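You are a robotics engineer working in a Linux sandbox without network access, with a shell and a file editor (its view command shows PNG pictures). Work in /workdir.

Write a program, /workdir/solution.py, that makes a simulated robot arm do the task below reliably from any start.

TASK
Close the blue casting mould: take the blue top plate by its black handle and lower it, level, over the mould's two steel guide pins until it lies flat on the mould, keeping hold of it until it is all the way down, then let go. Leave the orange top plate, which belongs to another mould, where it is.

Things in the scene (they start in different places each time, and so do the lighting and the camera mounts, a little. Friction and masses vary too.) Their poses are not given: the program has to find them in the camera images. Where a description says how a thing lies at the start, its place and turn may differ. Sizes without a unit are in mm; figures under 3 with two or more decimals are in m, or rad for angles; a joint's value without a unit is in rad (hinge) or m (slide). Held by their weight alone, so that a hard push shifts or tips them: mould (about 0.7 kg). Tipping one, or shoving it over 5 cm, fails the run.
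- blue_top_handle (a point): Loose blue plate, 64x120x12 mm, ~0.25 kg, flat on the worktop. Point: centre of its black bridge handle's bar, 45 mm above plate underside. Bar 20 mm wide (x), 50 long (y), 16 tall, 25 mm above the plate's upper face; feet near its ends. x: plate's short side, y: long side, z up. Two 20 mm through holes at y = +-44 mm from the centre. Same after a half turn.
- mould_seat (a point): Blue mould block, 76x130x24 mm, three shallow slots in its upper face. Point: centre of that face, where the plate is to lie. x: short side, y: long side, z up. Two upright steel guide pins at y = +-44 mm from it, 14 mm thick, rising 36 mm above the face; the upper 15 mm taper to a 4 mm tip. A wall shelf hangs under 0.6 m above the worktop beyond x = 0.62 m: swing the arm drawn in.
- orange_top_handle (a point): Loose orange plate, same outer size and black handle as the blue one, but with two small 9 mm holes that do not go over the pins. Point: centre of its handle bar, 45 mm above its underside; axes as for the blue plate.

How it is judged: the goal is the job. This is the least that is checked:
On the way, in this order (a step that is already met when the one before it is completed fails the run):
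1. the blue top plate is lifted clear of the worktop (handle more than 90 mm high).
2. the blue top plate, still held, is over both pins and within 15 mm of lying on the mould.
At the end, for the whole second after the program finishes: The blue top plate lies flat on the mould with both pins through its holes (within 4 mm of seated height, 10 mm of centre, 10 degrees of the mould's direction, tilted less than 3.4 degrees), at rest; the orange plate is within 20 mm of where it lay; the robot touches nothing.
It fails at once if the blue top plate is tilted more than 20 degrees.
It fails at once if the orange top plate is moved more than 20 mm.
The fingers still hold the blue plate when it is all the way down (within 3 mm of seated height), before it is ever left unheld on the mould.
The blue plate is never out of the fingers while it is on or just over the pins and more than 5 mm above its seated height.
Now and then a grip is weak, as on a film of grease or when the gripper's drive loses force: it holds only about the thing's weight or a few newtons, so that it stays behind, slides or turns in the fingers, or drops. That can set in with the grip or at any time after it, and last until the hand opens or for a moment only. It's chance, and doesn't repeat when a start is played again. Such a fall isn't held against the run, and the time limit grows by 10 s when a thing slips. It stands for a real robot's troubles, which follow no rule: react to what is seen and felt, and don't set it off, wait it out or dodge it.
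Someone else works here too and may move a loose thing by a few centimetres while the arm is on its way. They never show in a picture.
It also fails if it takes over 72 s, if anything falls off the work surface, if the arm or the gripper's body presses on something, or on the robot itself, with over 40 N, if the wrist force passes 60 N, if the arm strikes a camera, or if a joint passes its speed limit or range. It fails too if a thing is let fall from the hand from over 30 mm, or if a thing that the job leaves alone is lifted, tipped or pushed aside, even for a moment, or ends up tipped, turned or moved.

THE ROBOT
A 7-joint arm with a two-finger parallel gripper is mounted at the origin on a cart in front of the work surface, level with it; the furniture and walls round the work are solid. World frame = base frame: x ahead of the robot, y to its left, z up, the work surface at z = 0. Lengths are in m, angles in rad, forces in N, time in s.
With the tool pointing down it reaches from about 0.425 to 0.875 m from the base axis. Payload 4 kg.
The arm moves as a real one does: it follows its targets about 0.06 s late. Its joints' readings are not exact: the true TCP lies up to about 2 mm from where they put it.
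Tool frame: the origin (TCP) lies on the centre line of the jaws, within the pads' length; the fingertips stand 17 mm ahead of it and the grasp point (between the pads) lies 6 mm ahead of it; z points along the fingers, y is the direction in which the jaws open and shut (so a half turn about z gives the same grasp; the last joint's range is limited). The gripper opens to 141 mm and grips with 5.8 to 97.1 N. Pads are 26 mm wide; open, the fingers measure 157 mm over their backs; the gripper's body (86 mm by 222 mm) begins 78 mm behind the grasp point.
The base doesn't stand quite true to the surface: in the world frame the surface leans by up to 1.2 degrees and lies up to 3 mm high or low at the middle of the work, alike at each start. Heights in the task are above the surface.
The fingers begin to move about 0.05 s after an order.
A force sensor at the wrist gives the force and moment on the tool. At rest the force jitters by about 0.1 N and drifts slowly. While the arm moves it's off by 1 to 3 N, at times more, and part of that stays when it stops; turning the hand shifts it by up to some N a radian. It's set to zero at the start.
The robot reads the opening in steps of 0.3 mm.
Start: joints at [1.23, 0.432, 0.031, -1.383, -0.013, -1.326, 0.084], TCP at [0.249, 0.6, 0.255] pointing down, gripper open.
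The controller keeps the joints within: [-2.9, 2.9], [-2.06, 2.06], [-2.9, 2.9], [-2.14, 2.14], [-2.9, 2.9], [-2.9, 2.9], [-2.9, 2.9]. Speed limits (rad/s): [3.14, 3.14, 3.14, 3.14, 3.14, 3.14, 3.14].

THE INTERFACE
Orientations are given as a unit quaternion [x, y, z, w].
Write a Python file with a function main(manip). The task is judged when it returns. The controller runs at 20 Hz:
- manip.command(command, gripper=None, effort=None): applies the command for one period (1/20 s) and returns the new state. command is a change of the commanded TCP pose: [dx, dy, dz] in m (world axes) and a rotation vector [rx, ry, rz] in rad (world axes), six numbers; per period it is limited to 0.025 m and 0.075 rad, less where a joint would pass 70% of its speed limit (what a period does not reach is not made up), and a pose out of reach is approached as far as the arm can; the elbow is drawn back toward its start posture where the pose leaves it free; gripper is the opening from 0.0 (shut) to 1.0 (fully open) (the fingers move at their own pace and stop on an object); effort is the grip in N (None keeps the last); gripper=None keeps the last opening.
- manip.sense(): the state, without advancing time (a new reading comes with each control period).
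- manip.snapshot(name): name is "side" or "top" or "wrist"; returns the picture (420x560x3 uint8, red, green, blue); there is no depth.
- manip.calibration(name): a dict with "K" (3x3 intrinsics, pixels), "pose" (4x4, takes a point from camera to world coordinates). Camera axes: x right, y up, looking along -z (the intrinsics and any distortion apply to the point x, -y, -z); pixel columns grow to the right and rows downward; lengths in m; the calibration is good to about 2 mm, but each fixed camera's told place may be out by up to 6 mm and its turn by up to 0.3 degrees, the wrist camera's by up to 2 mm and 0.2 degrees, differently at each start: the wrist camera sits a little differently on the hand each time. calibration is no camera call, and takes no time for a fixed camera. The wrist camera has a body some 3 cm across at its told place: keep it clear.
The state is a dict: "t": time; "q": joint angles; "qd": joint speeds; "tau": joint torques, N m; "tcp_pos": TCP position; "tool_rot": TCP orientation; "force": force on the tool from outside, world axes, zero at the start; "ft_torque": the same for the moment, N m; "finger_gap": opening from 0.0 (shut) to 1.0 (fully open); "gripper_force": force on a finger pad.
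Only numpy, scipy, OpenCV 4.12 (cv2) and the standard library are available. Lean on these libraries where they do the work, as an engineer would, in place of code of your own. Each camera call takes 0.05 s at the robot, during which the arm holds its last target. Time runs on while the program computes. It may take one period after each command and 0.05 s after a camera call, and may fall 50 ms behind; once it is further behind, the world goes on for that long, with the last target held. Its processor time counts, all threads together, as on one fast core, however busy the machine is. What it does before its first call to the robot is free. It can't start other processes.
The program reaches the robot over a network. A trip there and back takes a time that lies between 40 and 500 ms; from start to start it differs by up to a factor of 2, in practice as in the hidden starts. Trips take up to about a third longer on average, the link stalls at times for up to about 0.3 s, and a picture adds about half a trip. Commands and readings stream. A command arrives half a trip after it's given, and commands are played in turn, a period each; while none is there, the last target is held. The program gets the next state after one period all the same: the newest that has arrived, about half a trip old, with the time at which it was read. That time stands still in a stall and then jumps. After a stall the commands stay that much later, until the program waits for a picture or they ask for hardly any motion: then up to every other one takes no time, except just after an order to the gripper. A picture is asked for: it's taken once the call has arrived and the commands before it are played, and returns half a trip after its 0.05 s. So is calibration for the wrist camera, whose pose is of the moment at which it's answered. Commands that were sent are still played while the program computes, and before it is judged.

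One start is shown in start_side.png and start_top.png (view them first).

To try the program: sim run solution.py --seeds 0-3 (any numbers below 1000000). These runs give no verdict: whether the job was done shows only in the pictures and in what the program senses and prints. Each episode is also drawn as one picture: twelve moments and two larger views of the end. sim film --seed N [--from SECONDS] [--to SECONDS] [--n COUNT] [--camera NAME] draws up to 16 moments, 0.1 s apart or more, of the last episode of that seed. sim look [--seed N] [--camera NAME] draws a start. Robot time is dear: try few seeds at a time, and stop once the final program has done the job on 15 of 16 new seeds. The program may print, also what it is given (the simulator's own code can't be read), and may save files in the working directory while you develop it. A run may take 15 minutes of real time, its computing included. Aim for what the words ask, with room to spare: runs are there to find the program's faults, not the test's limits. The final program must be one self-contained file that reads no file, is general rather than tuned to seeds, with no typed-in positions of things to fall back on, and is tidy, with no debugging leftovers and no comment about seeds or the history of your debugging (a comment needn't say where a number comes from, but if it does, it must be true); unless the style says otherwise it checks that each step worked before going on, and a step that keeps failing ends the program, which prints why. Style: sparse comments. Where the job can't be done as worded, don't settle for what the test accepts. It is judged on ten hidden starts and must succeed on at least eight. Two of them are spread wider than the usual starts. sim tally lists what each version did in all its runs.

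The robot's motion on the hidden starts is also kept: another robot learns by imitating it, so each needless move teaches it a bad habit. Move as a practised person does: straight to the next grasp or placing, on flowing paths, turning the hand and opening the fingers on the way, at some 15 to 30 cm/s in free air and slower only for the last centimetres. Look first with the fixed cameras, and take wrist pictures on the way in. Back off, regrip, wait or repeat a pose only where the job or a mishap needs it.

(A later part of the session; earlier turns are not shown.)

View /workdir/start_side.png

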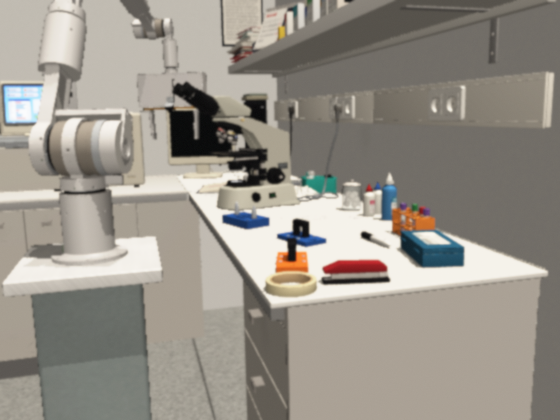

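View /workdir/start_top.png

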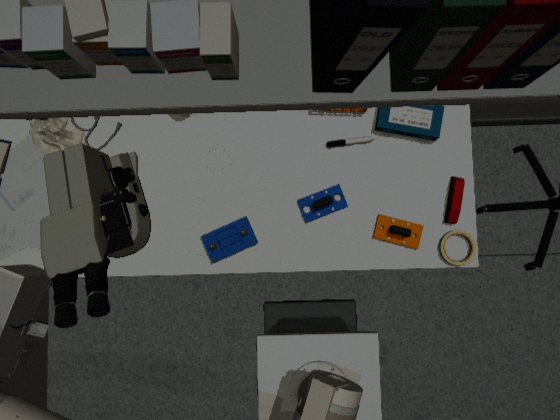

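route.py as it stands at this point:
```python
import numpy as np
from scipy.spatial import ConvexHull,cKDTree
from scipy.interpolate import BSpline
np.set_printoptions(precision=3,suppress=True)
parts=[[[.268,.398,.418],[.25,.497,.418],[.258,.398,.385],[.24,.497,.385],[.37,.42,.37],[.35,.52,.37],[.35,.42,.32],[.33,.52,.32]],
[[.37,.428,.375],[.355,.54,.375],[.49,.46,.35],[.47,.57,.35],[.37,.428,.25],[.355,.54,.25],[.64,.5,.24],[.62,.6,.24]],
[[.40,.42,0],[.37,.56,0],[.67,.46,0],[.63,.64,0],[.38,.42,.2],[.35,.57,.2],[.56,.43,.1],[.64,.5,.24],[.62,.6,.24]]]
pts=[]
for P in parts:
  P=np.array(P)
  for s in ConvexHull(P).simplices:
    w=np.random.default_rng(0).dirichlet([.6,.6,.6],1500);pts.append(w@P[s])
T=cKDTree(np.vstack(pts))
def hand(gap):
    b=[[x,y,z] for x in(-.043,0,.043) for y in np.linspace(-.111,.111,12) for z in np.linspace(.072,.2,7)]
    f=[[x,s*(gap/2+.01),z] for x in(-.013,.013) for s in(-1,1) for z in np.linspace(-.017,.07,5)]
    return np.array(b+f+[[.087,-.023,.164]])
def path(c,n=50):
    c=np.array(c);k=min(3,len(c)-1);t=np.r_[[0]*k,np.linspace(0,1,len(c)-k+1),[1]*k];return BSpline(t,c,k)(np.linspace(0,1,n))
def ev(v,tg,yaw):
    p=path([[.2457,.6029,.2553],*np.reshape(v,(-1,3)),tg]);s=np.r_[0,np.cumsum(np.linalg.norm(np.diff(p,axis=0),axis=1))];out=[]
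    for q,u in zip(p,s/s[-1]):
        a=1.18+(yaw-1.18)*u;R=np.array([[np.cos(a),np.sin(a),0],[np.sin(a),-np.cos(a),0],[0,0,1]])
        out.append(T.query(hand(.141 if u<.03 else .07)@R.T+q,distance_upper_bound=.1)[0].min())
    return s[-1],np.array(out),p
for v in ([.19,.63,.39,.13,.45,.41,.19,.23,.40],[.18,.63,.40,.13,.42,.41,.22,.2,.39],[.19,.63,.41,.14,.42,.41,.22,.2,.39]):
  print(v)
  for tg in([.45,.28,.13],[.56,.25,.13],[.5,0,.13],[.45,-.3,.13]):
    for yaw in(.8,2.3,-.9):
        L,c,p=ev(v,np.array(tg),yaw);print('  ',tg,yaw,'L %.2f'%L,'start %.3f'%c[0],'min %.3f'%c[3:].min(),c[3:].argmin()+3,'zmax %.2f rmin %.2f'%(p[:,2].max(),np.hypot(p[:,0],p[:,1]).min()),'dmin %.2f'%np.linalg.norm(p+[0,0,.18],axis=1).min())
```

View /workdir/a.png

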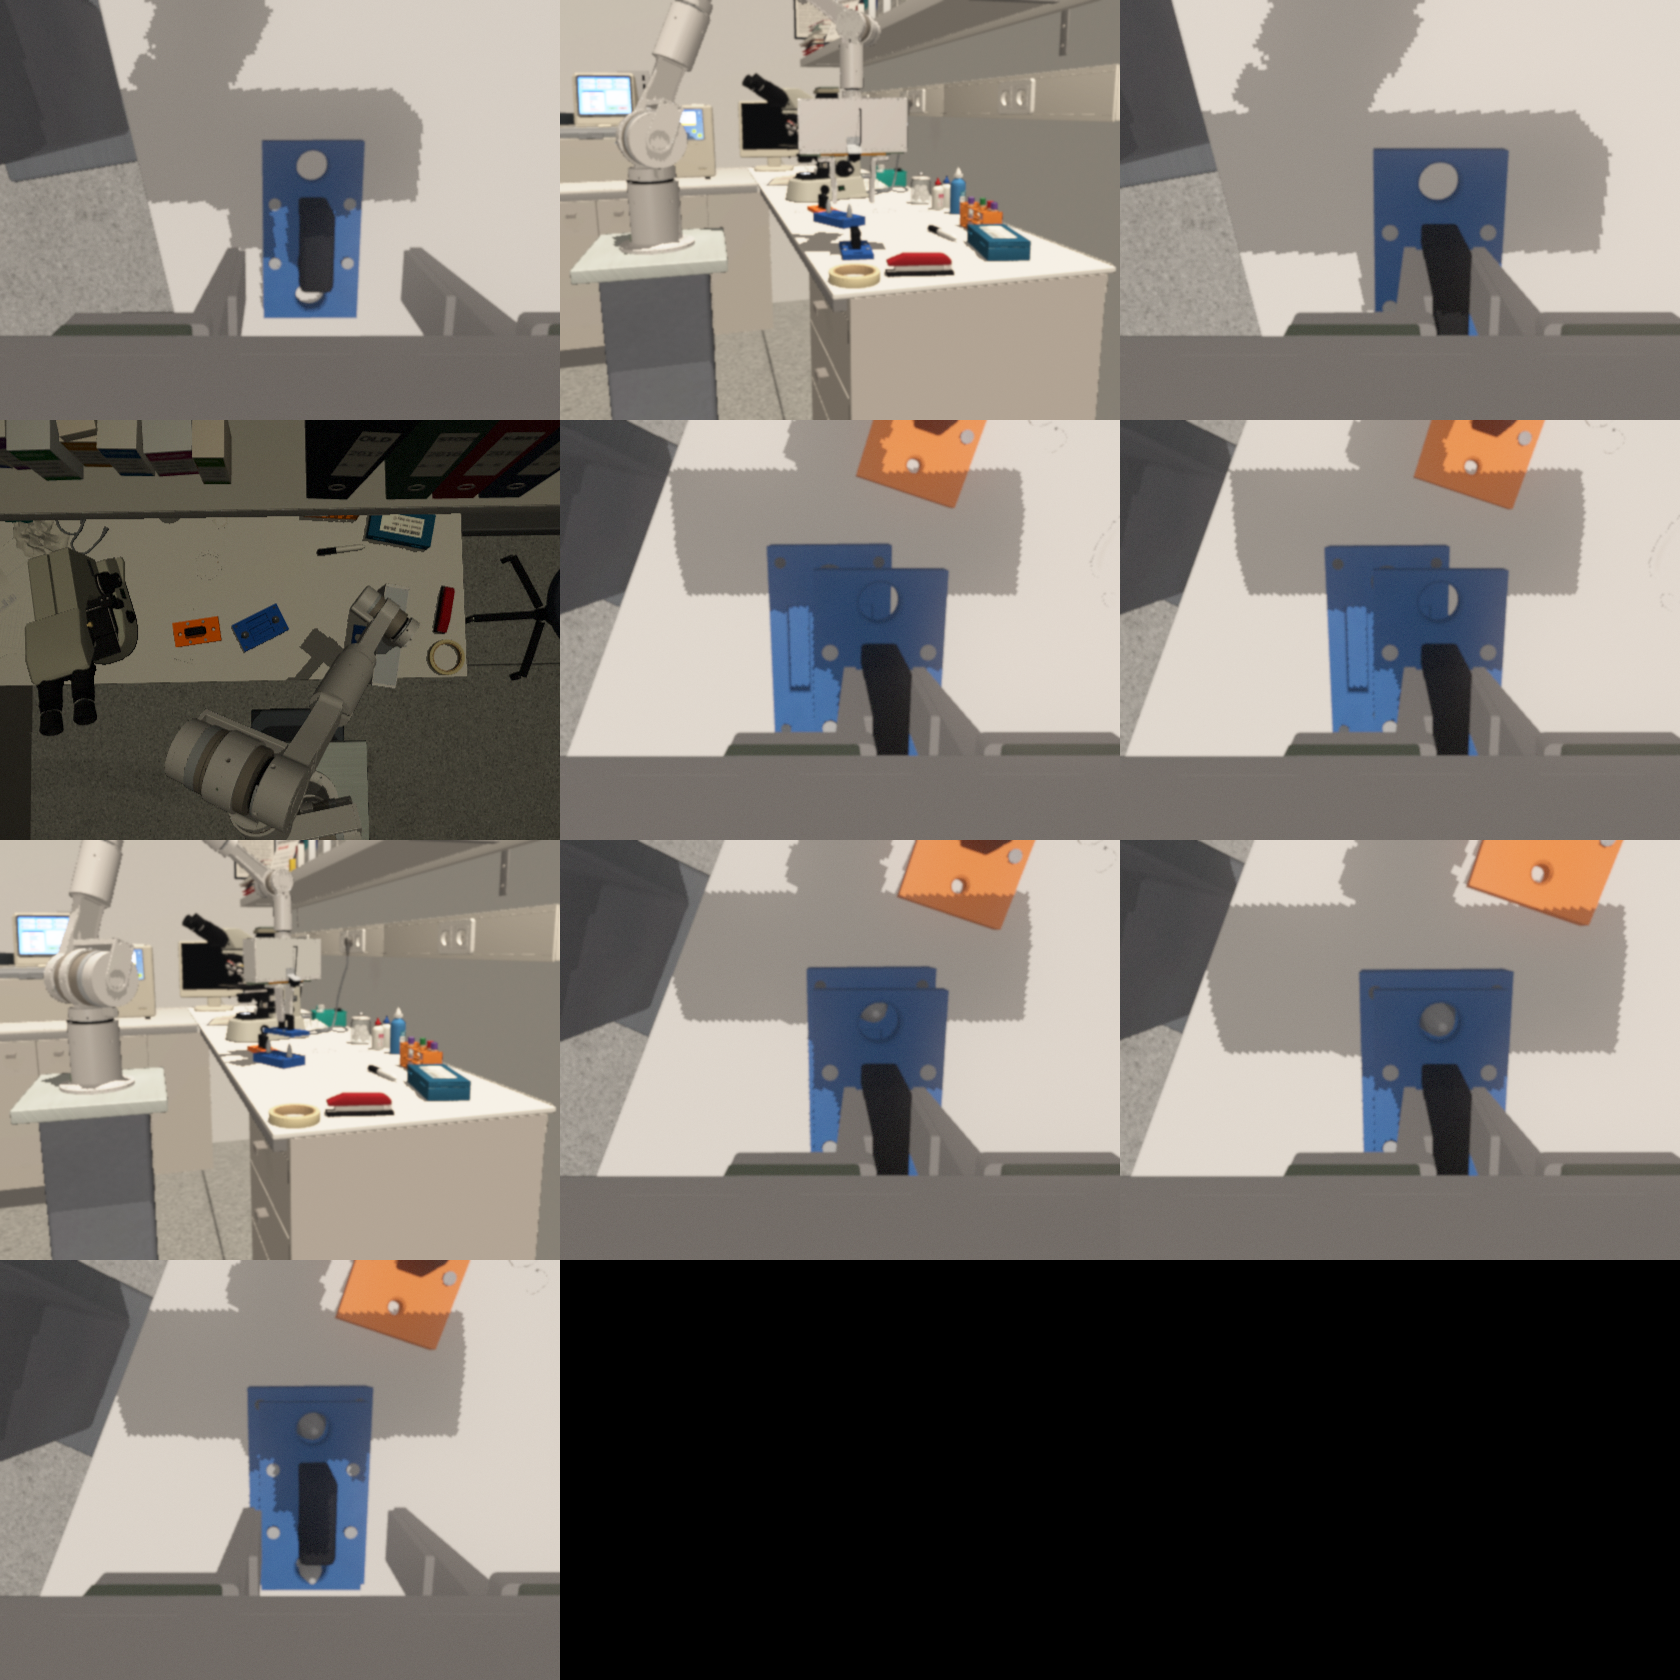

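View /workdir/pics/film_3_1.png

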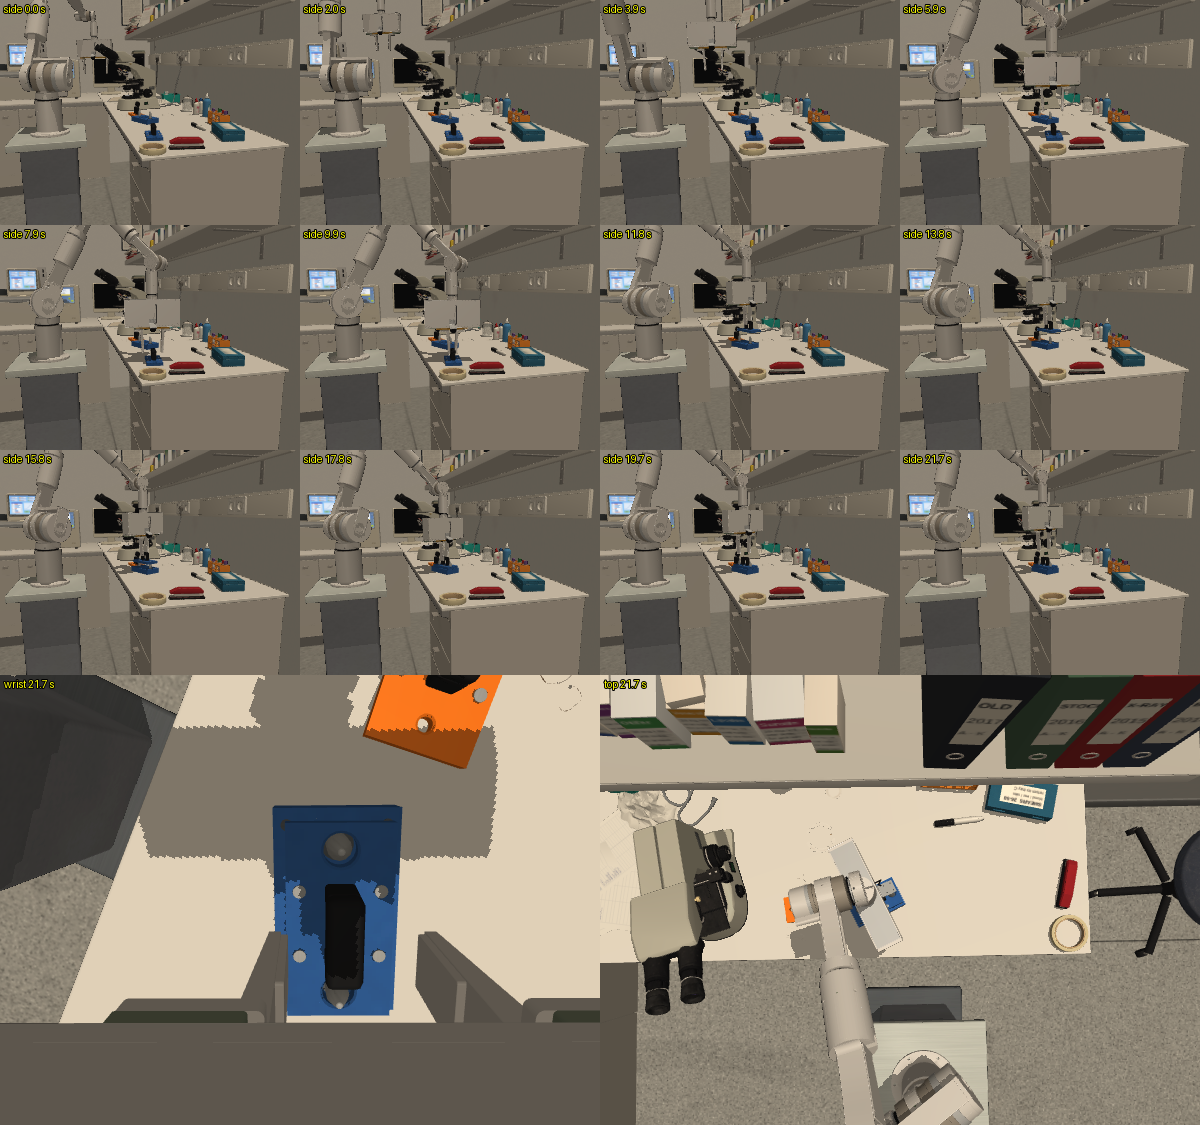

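```bash
cd /workdir; cat > kin.py <<'E'
import numpy as np,pickle
from scipy.spatial.transform import Rotation as Rot
from scipy.optimize import least_squares
np.set_printoptions(precision=4,suppress=True,linewidth=200)
def chain(q,sg):
    Rs=[];R=np.eye(3)
    for i in range(7):
        a=np.array([0,0,1.] if i%2==0 else [0,1.,0])*sg[i];R=R@Rot.from_rotvec(a*q[i]).as_matrix();Rs.append(R)
    return Rs
if __name__=='__main__':
    log,pics=pickle.load(open('d/e412.pkl','rb'));S=[l[0] for l in log[::2]]
    import itertools;res=[]
    for sg in itertools.product([1,-1],repeat=7):
        E=Rot.from_matrix([chain(s['q'],sg)[-1].T@Rot.from_quat(s['tool_rot']).as_matrix() for s in S[::8]]);res.append(((E*E.mean().inv()).magnitude().max(),sg,E.mean().as_rotvec()))
    res.sort(key=lambda r:r[0]);print(res[:3]);sg=res[0][1]
    A=np.vstack([np.hstack([np.eye(3)[:,2:]]+[R[:,:2] if i%2==0 else R[:,[0,2]] for i,R in enumerate(chain(s['q'],sg))]) for s in S]);b=np.hstack([s['tcp_pos'] for s in S])
    x=np.linalg.lstsq(A,b,rcond=None)[0];print(x,abs(A@x-b).max());print(np.array([s['q'] for s in S[:50:3]]))
E
python3 kin.py; python3 -c "
import cv2,pickle,numpy as np
log,pics=pickle.load(open('d/e412.pkl','rb'))
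n,im,c,*_=pics[3];K,P=c['K'],c['pose'];out=[]
for z in(.012,):
  a=1.404;u,v=np.meshgrid(np.arange(-300,300)*2e-4,np.arange(400,-400,-1)*2e-4)
  W=np.dstack([.414+v*np.cos(a)+u*np.sin(a),-.1775+v*np.sin(a)-u*np.cos(a),u*0+z]);C=(W-P[:3,3])@P[:3,:3]
  out.append(cv2.remap(im,(K[0,2]-K[0,0]*C[...,0]/C[...,2]).astype('f4'),(K[1,2]+K[0,0]*C[...,1]/C[...,2]).astype('f4'),cv2.INTER_CUBIC))
out.append(cv2.resize(pics[10][1][120:320,230:410],None,fx=4,fy=4,interpolation=cv2.INTER_NEAREST))
cv2.imwrite('a.png',np.hstack(out)[...,::-1]);print(im[170,255:270],im[280,350:365])
"
```

View /workdir/a.png

```text
[(np.float64(4.1489797607083033e-16), (1, 1, 1, -1, 1, -1, 1), array([0.    , 0.    , 3.1416])), (np.float64(0.021817157876998776), (1, -1, 1, 1, 1, 1, 1), array([-0.001 , -0.0076,  3.1416])), (np.float64(0.536406375041069), (1, 1, 1, -1, -1, -1, 1), array([ 0.3236,  0.1616, -2.9086]))]
[ 0.2428 -0.      0.0725  0.      0.5132 -0.     -0.0677 -0.      0.4439  0.     -0.0527 -0.      0.3447 -0.      0.    ] 1.0685896612017132e-15
[[ 1.2333  0.4325  0.0341 -1.3834 -0.0132 -1.3234  0.086 ]
 [ 1.2336  0.4315  0.0341 -1.3798 -0.0135 -1.3283  0.0867]
 [ 1.2421  0.4128  0.039  -1.3333 -0.0179 -1.3955  0.1084]
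 [ 1.2907  0.3371  0.055  -1.2753 -0.0193 -1.5266  0.1494]
 [ 1.3174  0.1891  0.0374 -1.3711 -0.0098 -1.5716  0.143 ]
 [ 1.3216  0.0409 -0.0059 -1.5262 -0.0033 -1.5715  0.0868]
 [ 1.3117 -0.0847 -0.0618 -1.6595 -0.0059 -1.5593 -0.0028]
 [ 1.2735 -0.1915 -0.1489 -1.7897 -0.0285 -1.5343 -0.1397]
 [ 1.2287 -0.2614 -0.2454 -1.8983 -0.0628 -1.4901 -0.3021]
 [ 1.1848 -0.2932 -0.3752 -1.9816 -0.1066 -1.4268 -0.484 ]
 [ 1.1568 -0.2844 -0.5573 -2.0345 -0.1476 -1.3381 -0.695 ]
 [ 1.1483 -0.2011 -0.7669 -2.0481 -0.1416 -1.2315 -0.925 ]
 [ 1.0031  0.1023 -1.013  -2.0149  0.1012 -1.0752 -1.4395]
 [ 0.5802  0.3101 -0.8861 -1.9672  0.2878 -0.9911 -1.8414]
 [ 0.3036  0.4275 -0.7502 -1.9163  0.3581 -0.9337 -2.0241]
 [ 0.2832  0.4161 -0.7265 -1.9211  0.3399 -0.9275 -2.007 ]
 [ 0.2723  0.4153 -0.7126 -1.9272  0.3378 -0.9159 -2.0054]]
[[142 134 127]
 [144 137 130]
 [142 136 129]
 [141 135 128]
 [141 134 129]
 [135 129 125]
 [120 117 119]
 [ 92  95 108]
 [ 67  76 101]
 [ 53  70  98]
 [ 56  72  99]
 [ 56  72  99]
 [ 56  72  99]
 [ 53  67  96]
 [ 55  69  98]] [[ 80 111 157]
 [ 79 108 155]
 [ 83 114 158]
 [ 81 112 158]
 [ 80 110 156]
 [ 84 112 158]
 [ 87 114 158]
 [113 130 162]
 [159 164 175]
 [192 188 186]
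 [206 198 190]
 [210 203 193]
 [211 204 195]
 [211 202 194]
 [211 204 194]]
```

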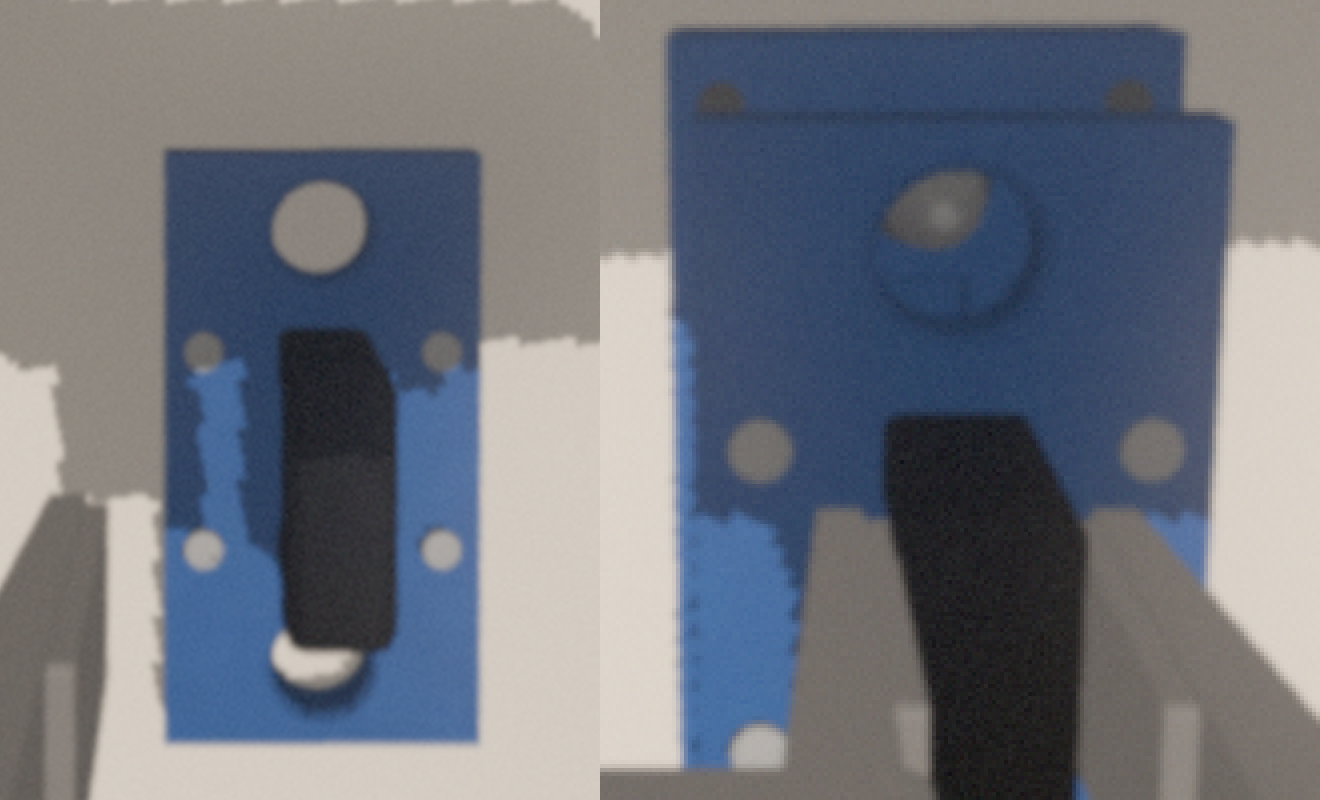

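```bash
cd /workdir; cat > route2.py <<'E'
src=open('route.py').read().split('for v in (')[0];exec(src)
from scipy.spatial.transform import Rotation as Rot
sg=(1,1,1,-1,1,-1,1);off=[(0,.0725,0),(0,0,.5132),(0,-.0677,0),(0,0,.4439),(0,-.0527,0),(0,0,.3447),(0,0,0)]
def fk(q):
    R=np.eye(3);p=np.array([0,0,.2428]);ax=[];o=[]
    for i in range(7):
        a=np.array([0,0,1.] if i%2==0 else [0,1.,0])*sg[i];ax.append(R@a);o.append(p);R=R@Rot.from_rotvec(a*q[i]).as_matrix();p=p+R@off[i]
    ax=np.array(ax);return p,R@np.diag([-1,-1,1]),np.c_[np.cross(ax,p-np.array(o)),ax].T,o
q0=np.array([1.2334,0.4325,0.0342,-1.3834,-0.0131,-1.3234,0.086])
def sim(v,tg,yaw):
    p=path([[.2457,.6029,.2553],*v,tg],200);s=np.r_[0,np.cumsum(np.linalg.norm(np.diff(p,axis=0),axis=1))];n=int(s[-1]/.014);q=q0.copy();Q=[];cl=[];wx=0
    for u in np.linspace(0,1,n):
        x=np.array([np.interp(u*s[-1],s,p[:,i]) for i in range(3)]);w=np.clip((u-.15)/.85,0,1);a=1.18+(yaw-1.18)*w*w*(3-2*w);Rd=Rot.from_euler('xz',[np.pi,a]).as_matrix()
        for k in range(2):
            P,R,J,o=fk(q);Ji=np.linalg.pinv(J);q=q+Ji@np.r_[x-P,Rot.from_matrix(Rd@R.T).as_rotvec()]+(np.eye(7)-Ji@J)@(q0-q)*.01
        Q.append(q);cl.append(T.query(hand(.141 if u<.03 else .07)@(Rd*[1,1,-1]).T+x,distance_upper_bound=.1)[0].min())
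        if o[5][2]>.45:wx=max(wx,o[5][0],o[4][0])
    Q=np.array(Q);print('  ',tg,yaw,'L %.2f clear %.3f@%d q2min %.2f vmax %.1f wx %.2f'%(s[-1],min(cl[6:]),np.argmin(cl[6:])+6,Q[:,1].min(),abs(np.diff(Q,axis=0)).max()*20,wx),q.round(2))
def pol(r,a,z):return [r*np.cos(a),r*np.sin(a),z]
for name in 'ABC':
  print(name)
  for tg in([.45,.28,.12],[.56,.25,.12],[.45,0,.12],[.42,-.18,.12],[.48,-.3,.12]):
    az=np.arctan2(tg[1],tg[0])
    v={'A':[(.18,.63,.40),(.13,.43,.42),(.21,.22,.39)],'B':[(.20,.63,.46),(.24,.52,.50),(.40,.25,.50)],'C':[(.21,.63,.45),(.25,.53,.50),(.45,.22,.49)]}[name]
    for yaw in(.8,2.3):sim(v,np.array(tg),yaw)
E
python3 route2.py
```

```text
A
   [0.45 0.28 0.12] 0.8 L 0.81 clear 0.016@6 q2min -0.14 vmax 0.6 wx 0.45 [ 0.87  0.4  -0.29 -1.81  0.14 -0.95 -0.27]
   [0.45 0.28 0.12] 2.3 L 0.81 clear 0.016@6 q2min -0.14 vmax 1.3 wx 0.45 [ 0.84  0.39 -0.25 -1.82  0.12 -0.95 -1.76]
   [0.56 0.25 0.12] 0.8 L 0.89 clear 0.016@6 q2min -0.13 vmax 0.6 wx 0.56 [ 0.69  0.54 -0.28 -1.6   0.17 -1.03 -0.44]
   [0.56 0.25 0.12] 2.3 L 0.89 clear 0.016@6 q2min -0.13 vmax 1.3 wx 0.56 [ 0.64  0.52 -0.2  -1.61  0.11 -1.02 -1.89]
   [0.45 0.   0.12] 0.8 L 0.92 clear 0.016@6 q2min -0.21 vmax 0.9 wx 0.46 [ 0.57  0.34 -0.55 -1.96  0.22 -0.91 -0.9 ]
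   [0.45 0.   0.12] 2.3 L 0.92 clear 0.016@6 q2min -0.21 vmax 1.5 wx 0.46 [ 0.57  0.34 -0.56 -1.96  0.23 -0.91 -2.4 ]
   [ 0.42 -0.18  0.12] 0.8 L 1.03 clear 0.016@6 q2min -0.29 vmax 1.6 wx 0.45 [ 0.25  0.4  -0.68 -1.92  0.31 -0.93 -1.38]
   [ 0.42 -0.18  0.12] 2.3 L 1.03 clear 0.016@6 q2min -0.62 vmax 2.5 wx 0.42 [ 1.89 -0.62 -1.6  -2.   -0.67 -1.21 -1.74]
   [ 0.48 -0.3   0.12] 0.8 L 1.16 clear 0.016@6 q2min -0.29 vmax 1.6 wx 0.52 [-0.08  0.56 -0.56 -1.67  0.34 -1.02 -1.55]
   [ 0.48 -0.3   0.12] 2.3 L 1.16 clear 0.016@6 q2min -0.84 vmax 1.8 wx 0.48 [ 1.88 -0.84 -1.62 -1.76 -0.85 -1.41 -1.88]
B
   [0.45 0.28 0.12] 0.8 L 0.87 clear 0.029@6 q2min 0.11 vmax 0.6 wx 0.45 [ 0.84  0.39 -0.25 -1.82  0.11 -0.95 -0.25]
   [0.45 0.28 0.12] 2.3 L 0.87 clear 0.029@6 q2min 0.10 vmax 1.2 wx 0.45 [ 0.74  0.36 -0.11 -1.84  0.05 -0.94 -1.7 ]
   [0.56 0.25 0.12] 0.8 L 0.91 clear 0.028@6 q2min 0.13 vmax 0.6 wx 0.56 [ 0.66  0.53 -0.23 -1.61  0.14 -1.03 -0.41]
   [0.56 0.25 0.12] 2.3 L 0.91 clear 0.028@6 q2min 0.12 vmax 1.1 wx 0.56 [ 0.55  0.49 -0.08 -1.64  0.04 -1.02 -1.84]
   [0.45 0.   0.12] 0.8 L 1.00 clear 0.028@6 q2min 0.04 vmax 0.6 wx 0.45 [ 0.49  0.31 -0.46 -1.97  0.17 -0.9  -0.85]
   [0.45 0.   0.12] 2.3 L 1.00 clear 0.028@6 q2min 0.04 vmax 1.1 wx 0.45 [ 0.43  0.28 -0.38 -1.99  0.13 -0.89 -2.32]
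   [ 0.42 -0.18  0.12] 0.8 L 1.13 clear 0.028@6 q2min -0.02 vmax 0.7 wx 0.45 [ 0.17  0.36 -0.57 -1.94  0.24 -0.91 -1.32]
   [ 0.42 -0.18  0.12] 2.3 L 1.13 clear 0.028@6 q2min -0.02 vmax 1.1 wx 0.44 [ 0.12  0.33 -0.5  -1.95  0.2  -0.91 -2.78]
   [ 0.48 -0.3   0.12] 0.8 L 1.23 clear 0.028@6 q2min 0.00 vmax 0.7 wx 0.51 [-0.13  0.52 -0.47 -1.68  0.27 -1.   -1.5 ]
   [ 0.48 -0.3   0.12] 2.3 L 1.23 clear 0.028@6 q2min -0.00 vmax 1.1 wx 0.51 [-0.2   0.48 -0.37 -1.7   0.2  -0.99 -2.94]
C
   [0.45 0.28 0.12] 0.8 L 0.87 clear 0.030@6 q2min 0.15 vmax 0.6 wx 0.45 [ 0.84  0.39 -0.24 -1.82  0.11 -0.95 -0.25]
   [0.45 0.28 0.12] 2.3 L 0.87 clear 0.030@6 q2min 0.13 vmax 1.2 wx 0.45 [ 0.72  0.36 -0.1  -1.85  0.04 -0.94 -1.69]
   [0.56 0.25 0.12] 0.8 L 0.91 clear 0.030@6 q2min 0.16 vmax 0.6 wx 0.56 [ 0.66  0.52 -0.23 -1.61  0.13 -1.03 -0.41]
   [0.56 0.25 0.12] 2.3 L 0.91 clear 0.030@6 q2min 0.15 vmax 1.1 wx 0.56 [ 0.55  0.49 -0.07 -1.64  0.04 -1.02 -1.83]
   [0.45 0.   0.12] 0.8 L 1.00 clear 0.029@6 q2min 0.09 vmax 0.6 wx 0.45 [ 0.48  0.3  -0.44 -1.98  0.16 -0.9  -0.84]
   [0.45 0.   0.12] 2.3 L 1.00 clear 0.029@6 q2min 0.08 vmax 1.1 wx 0.45 [ 0.4   0.28 -0.35 -1.99  0.12 -0.89 -2.3 ]
   [ 0.42 -0.18  0.12] 0.8 L 1.13 clear 0.030@6 q2min 0.03 vmax 0.7 wx 0.45 [ 0.15  0.35 -0.55 -1.94  0.23 -0.91 -1.31]
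   [ 0.42 -0.18  0.12] 2.3 L 1.13 clear 0.030@6 q2min 0.03 vmax 1.0 wx 0.44 [ 0.09  0.32 -0.47 -1.96  0.18 -0.9  -2.77]
   [ 0.48 -0.3   0.12] 0.8 L 1.23 clear 0.029@6 q2min 0.05 vmax 0.6 wx 0.51 [-0.15  0.51 -0.46 -1.69  0.26 -1.   -1.49]
   [ 0.48 -0.3   0.12] 2.3 L 1.23 clear 0.029@6 q2min 0.05 vmax 1.1 wx 0.51 [-0.22  0.48 -0.34 -1.71  0.19 -0.99 -2.93]
```

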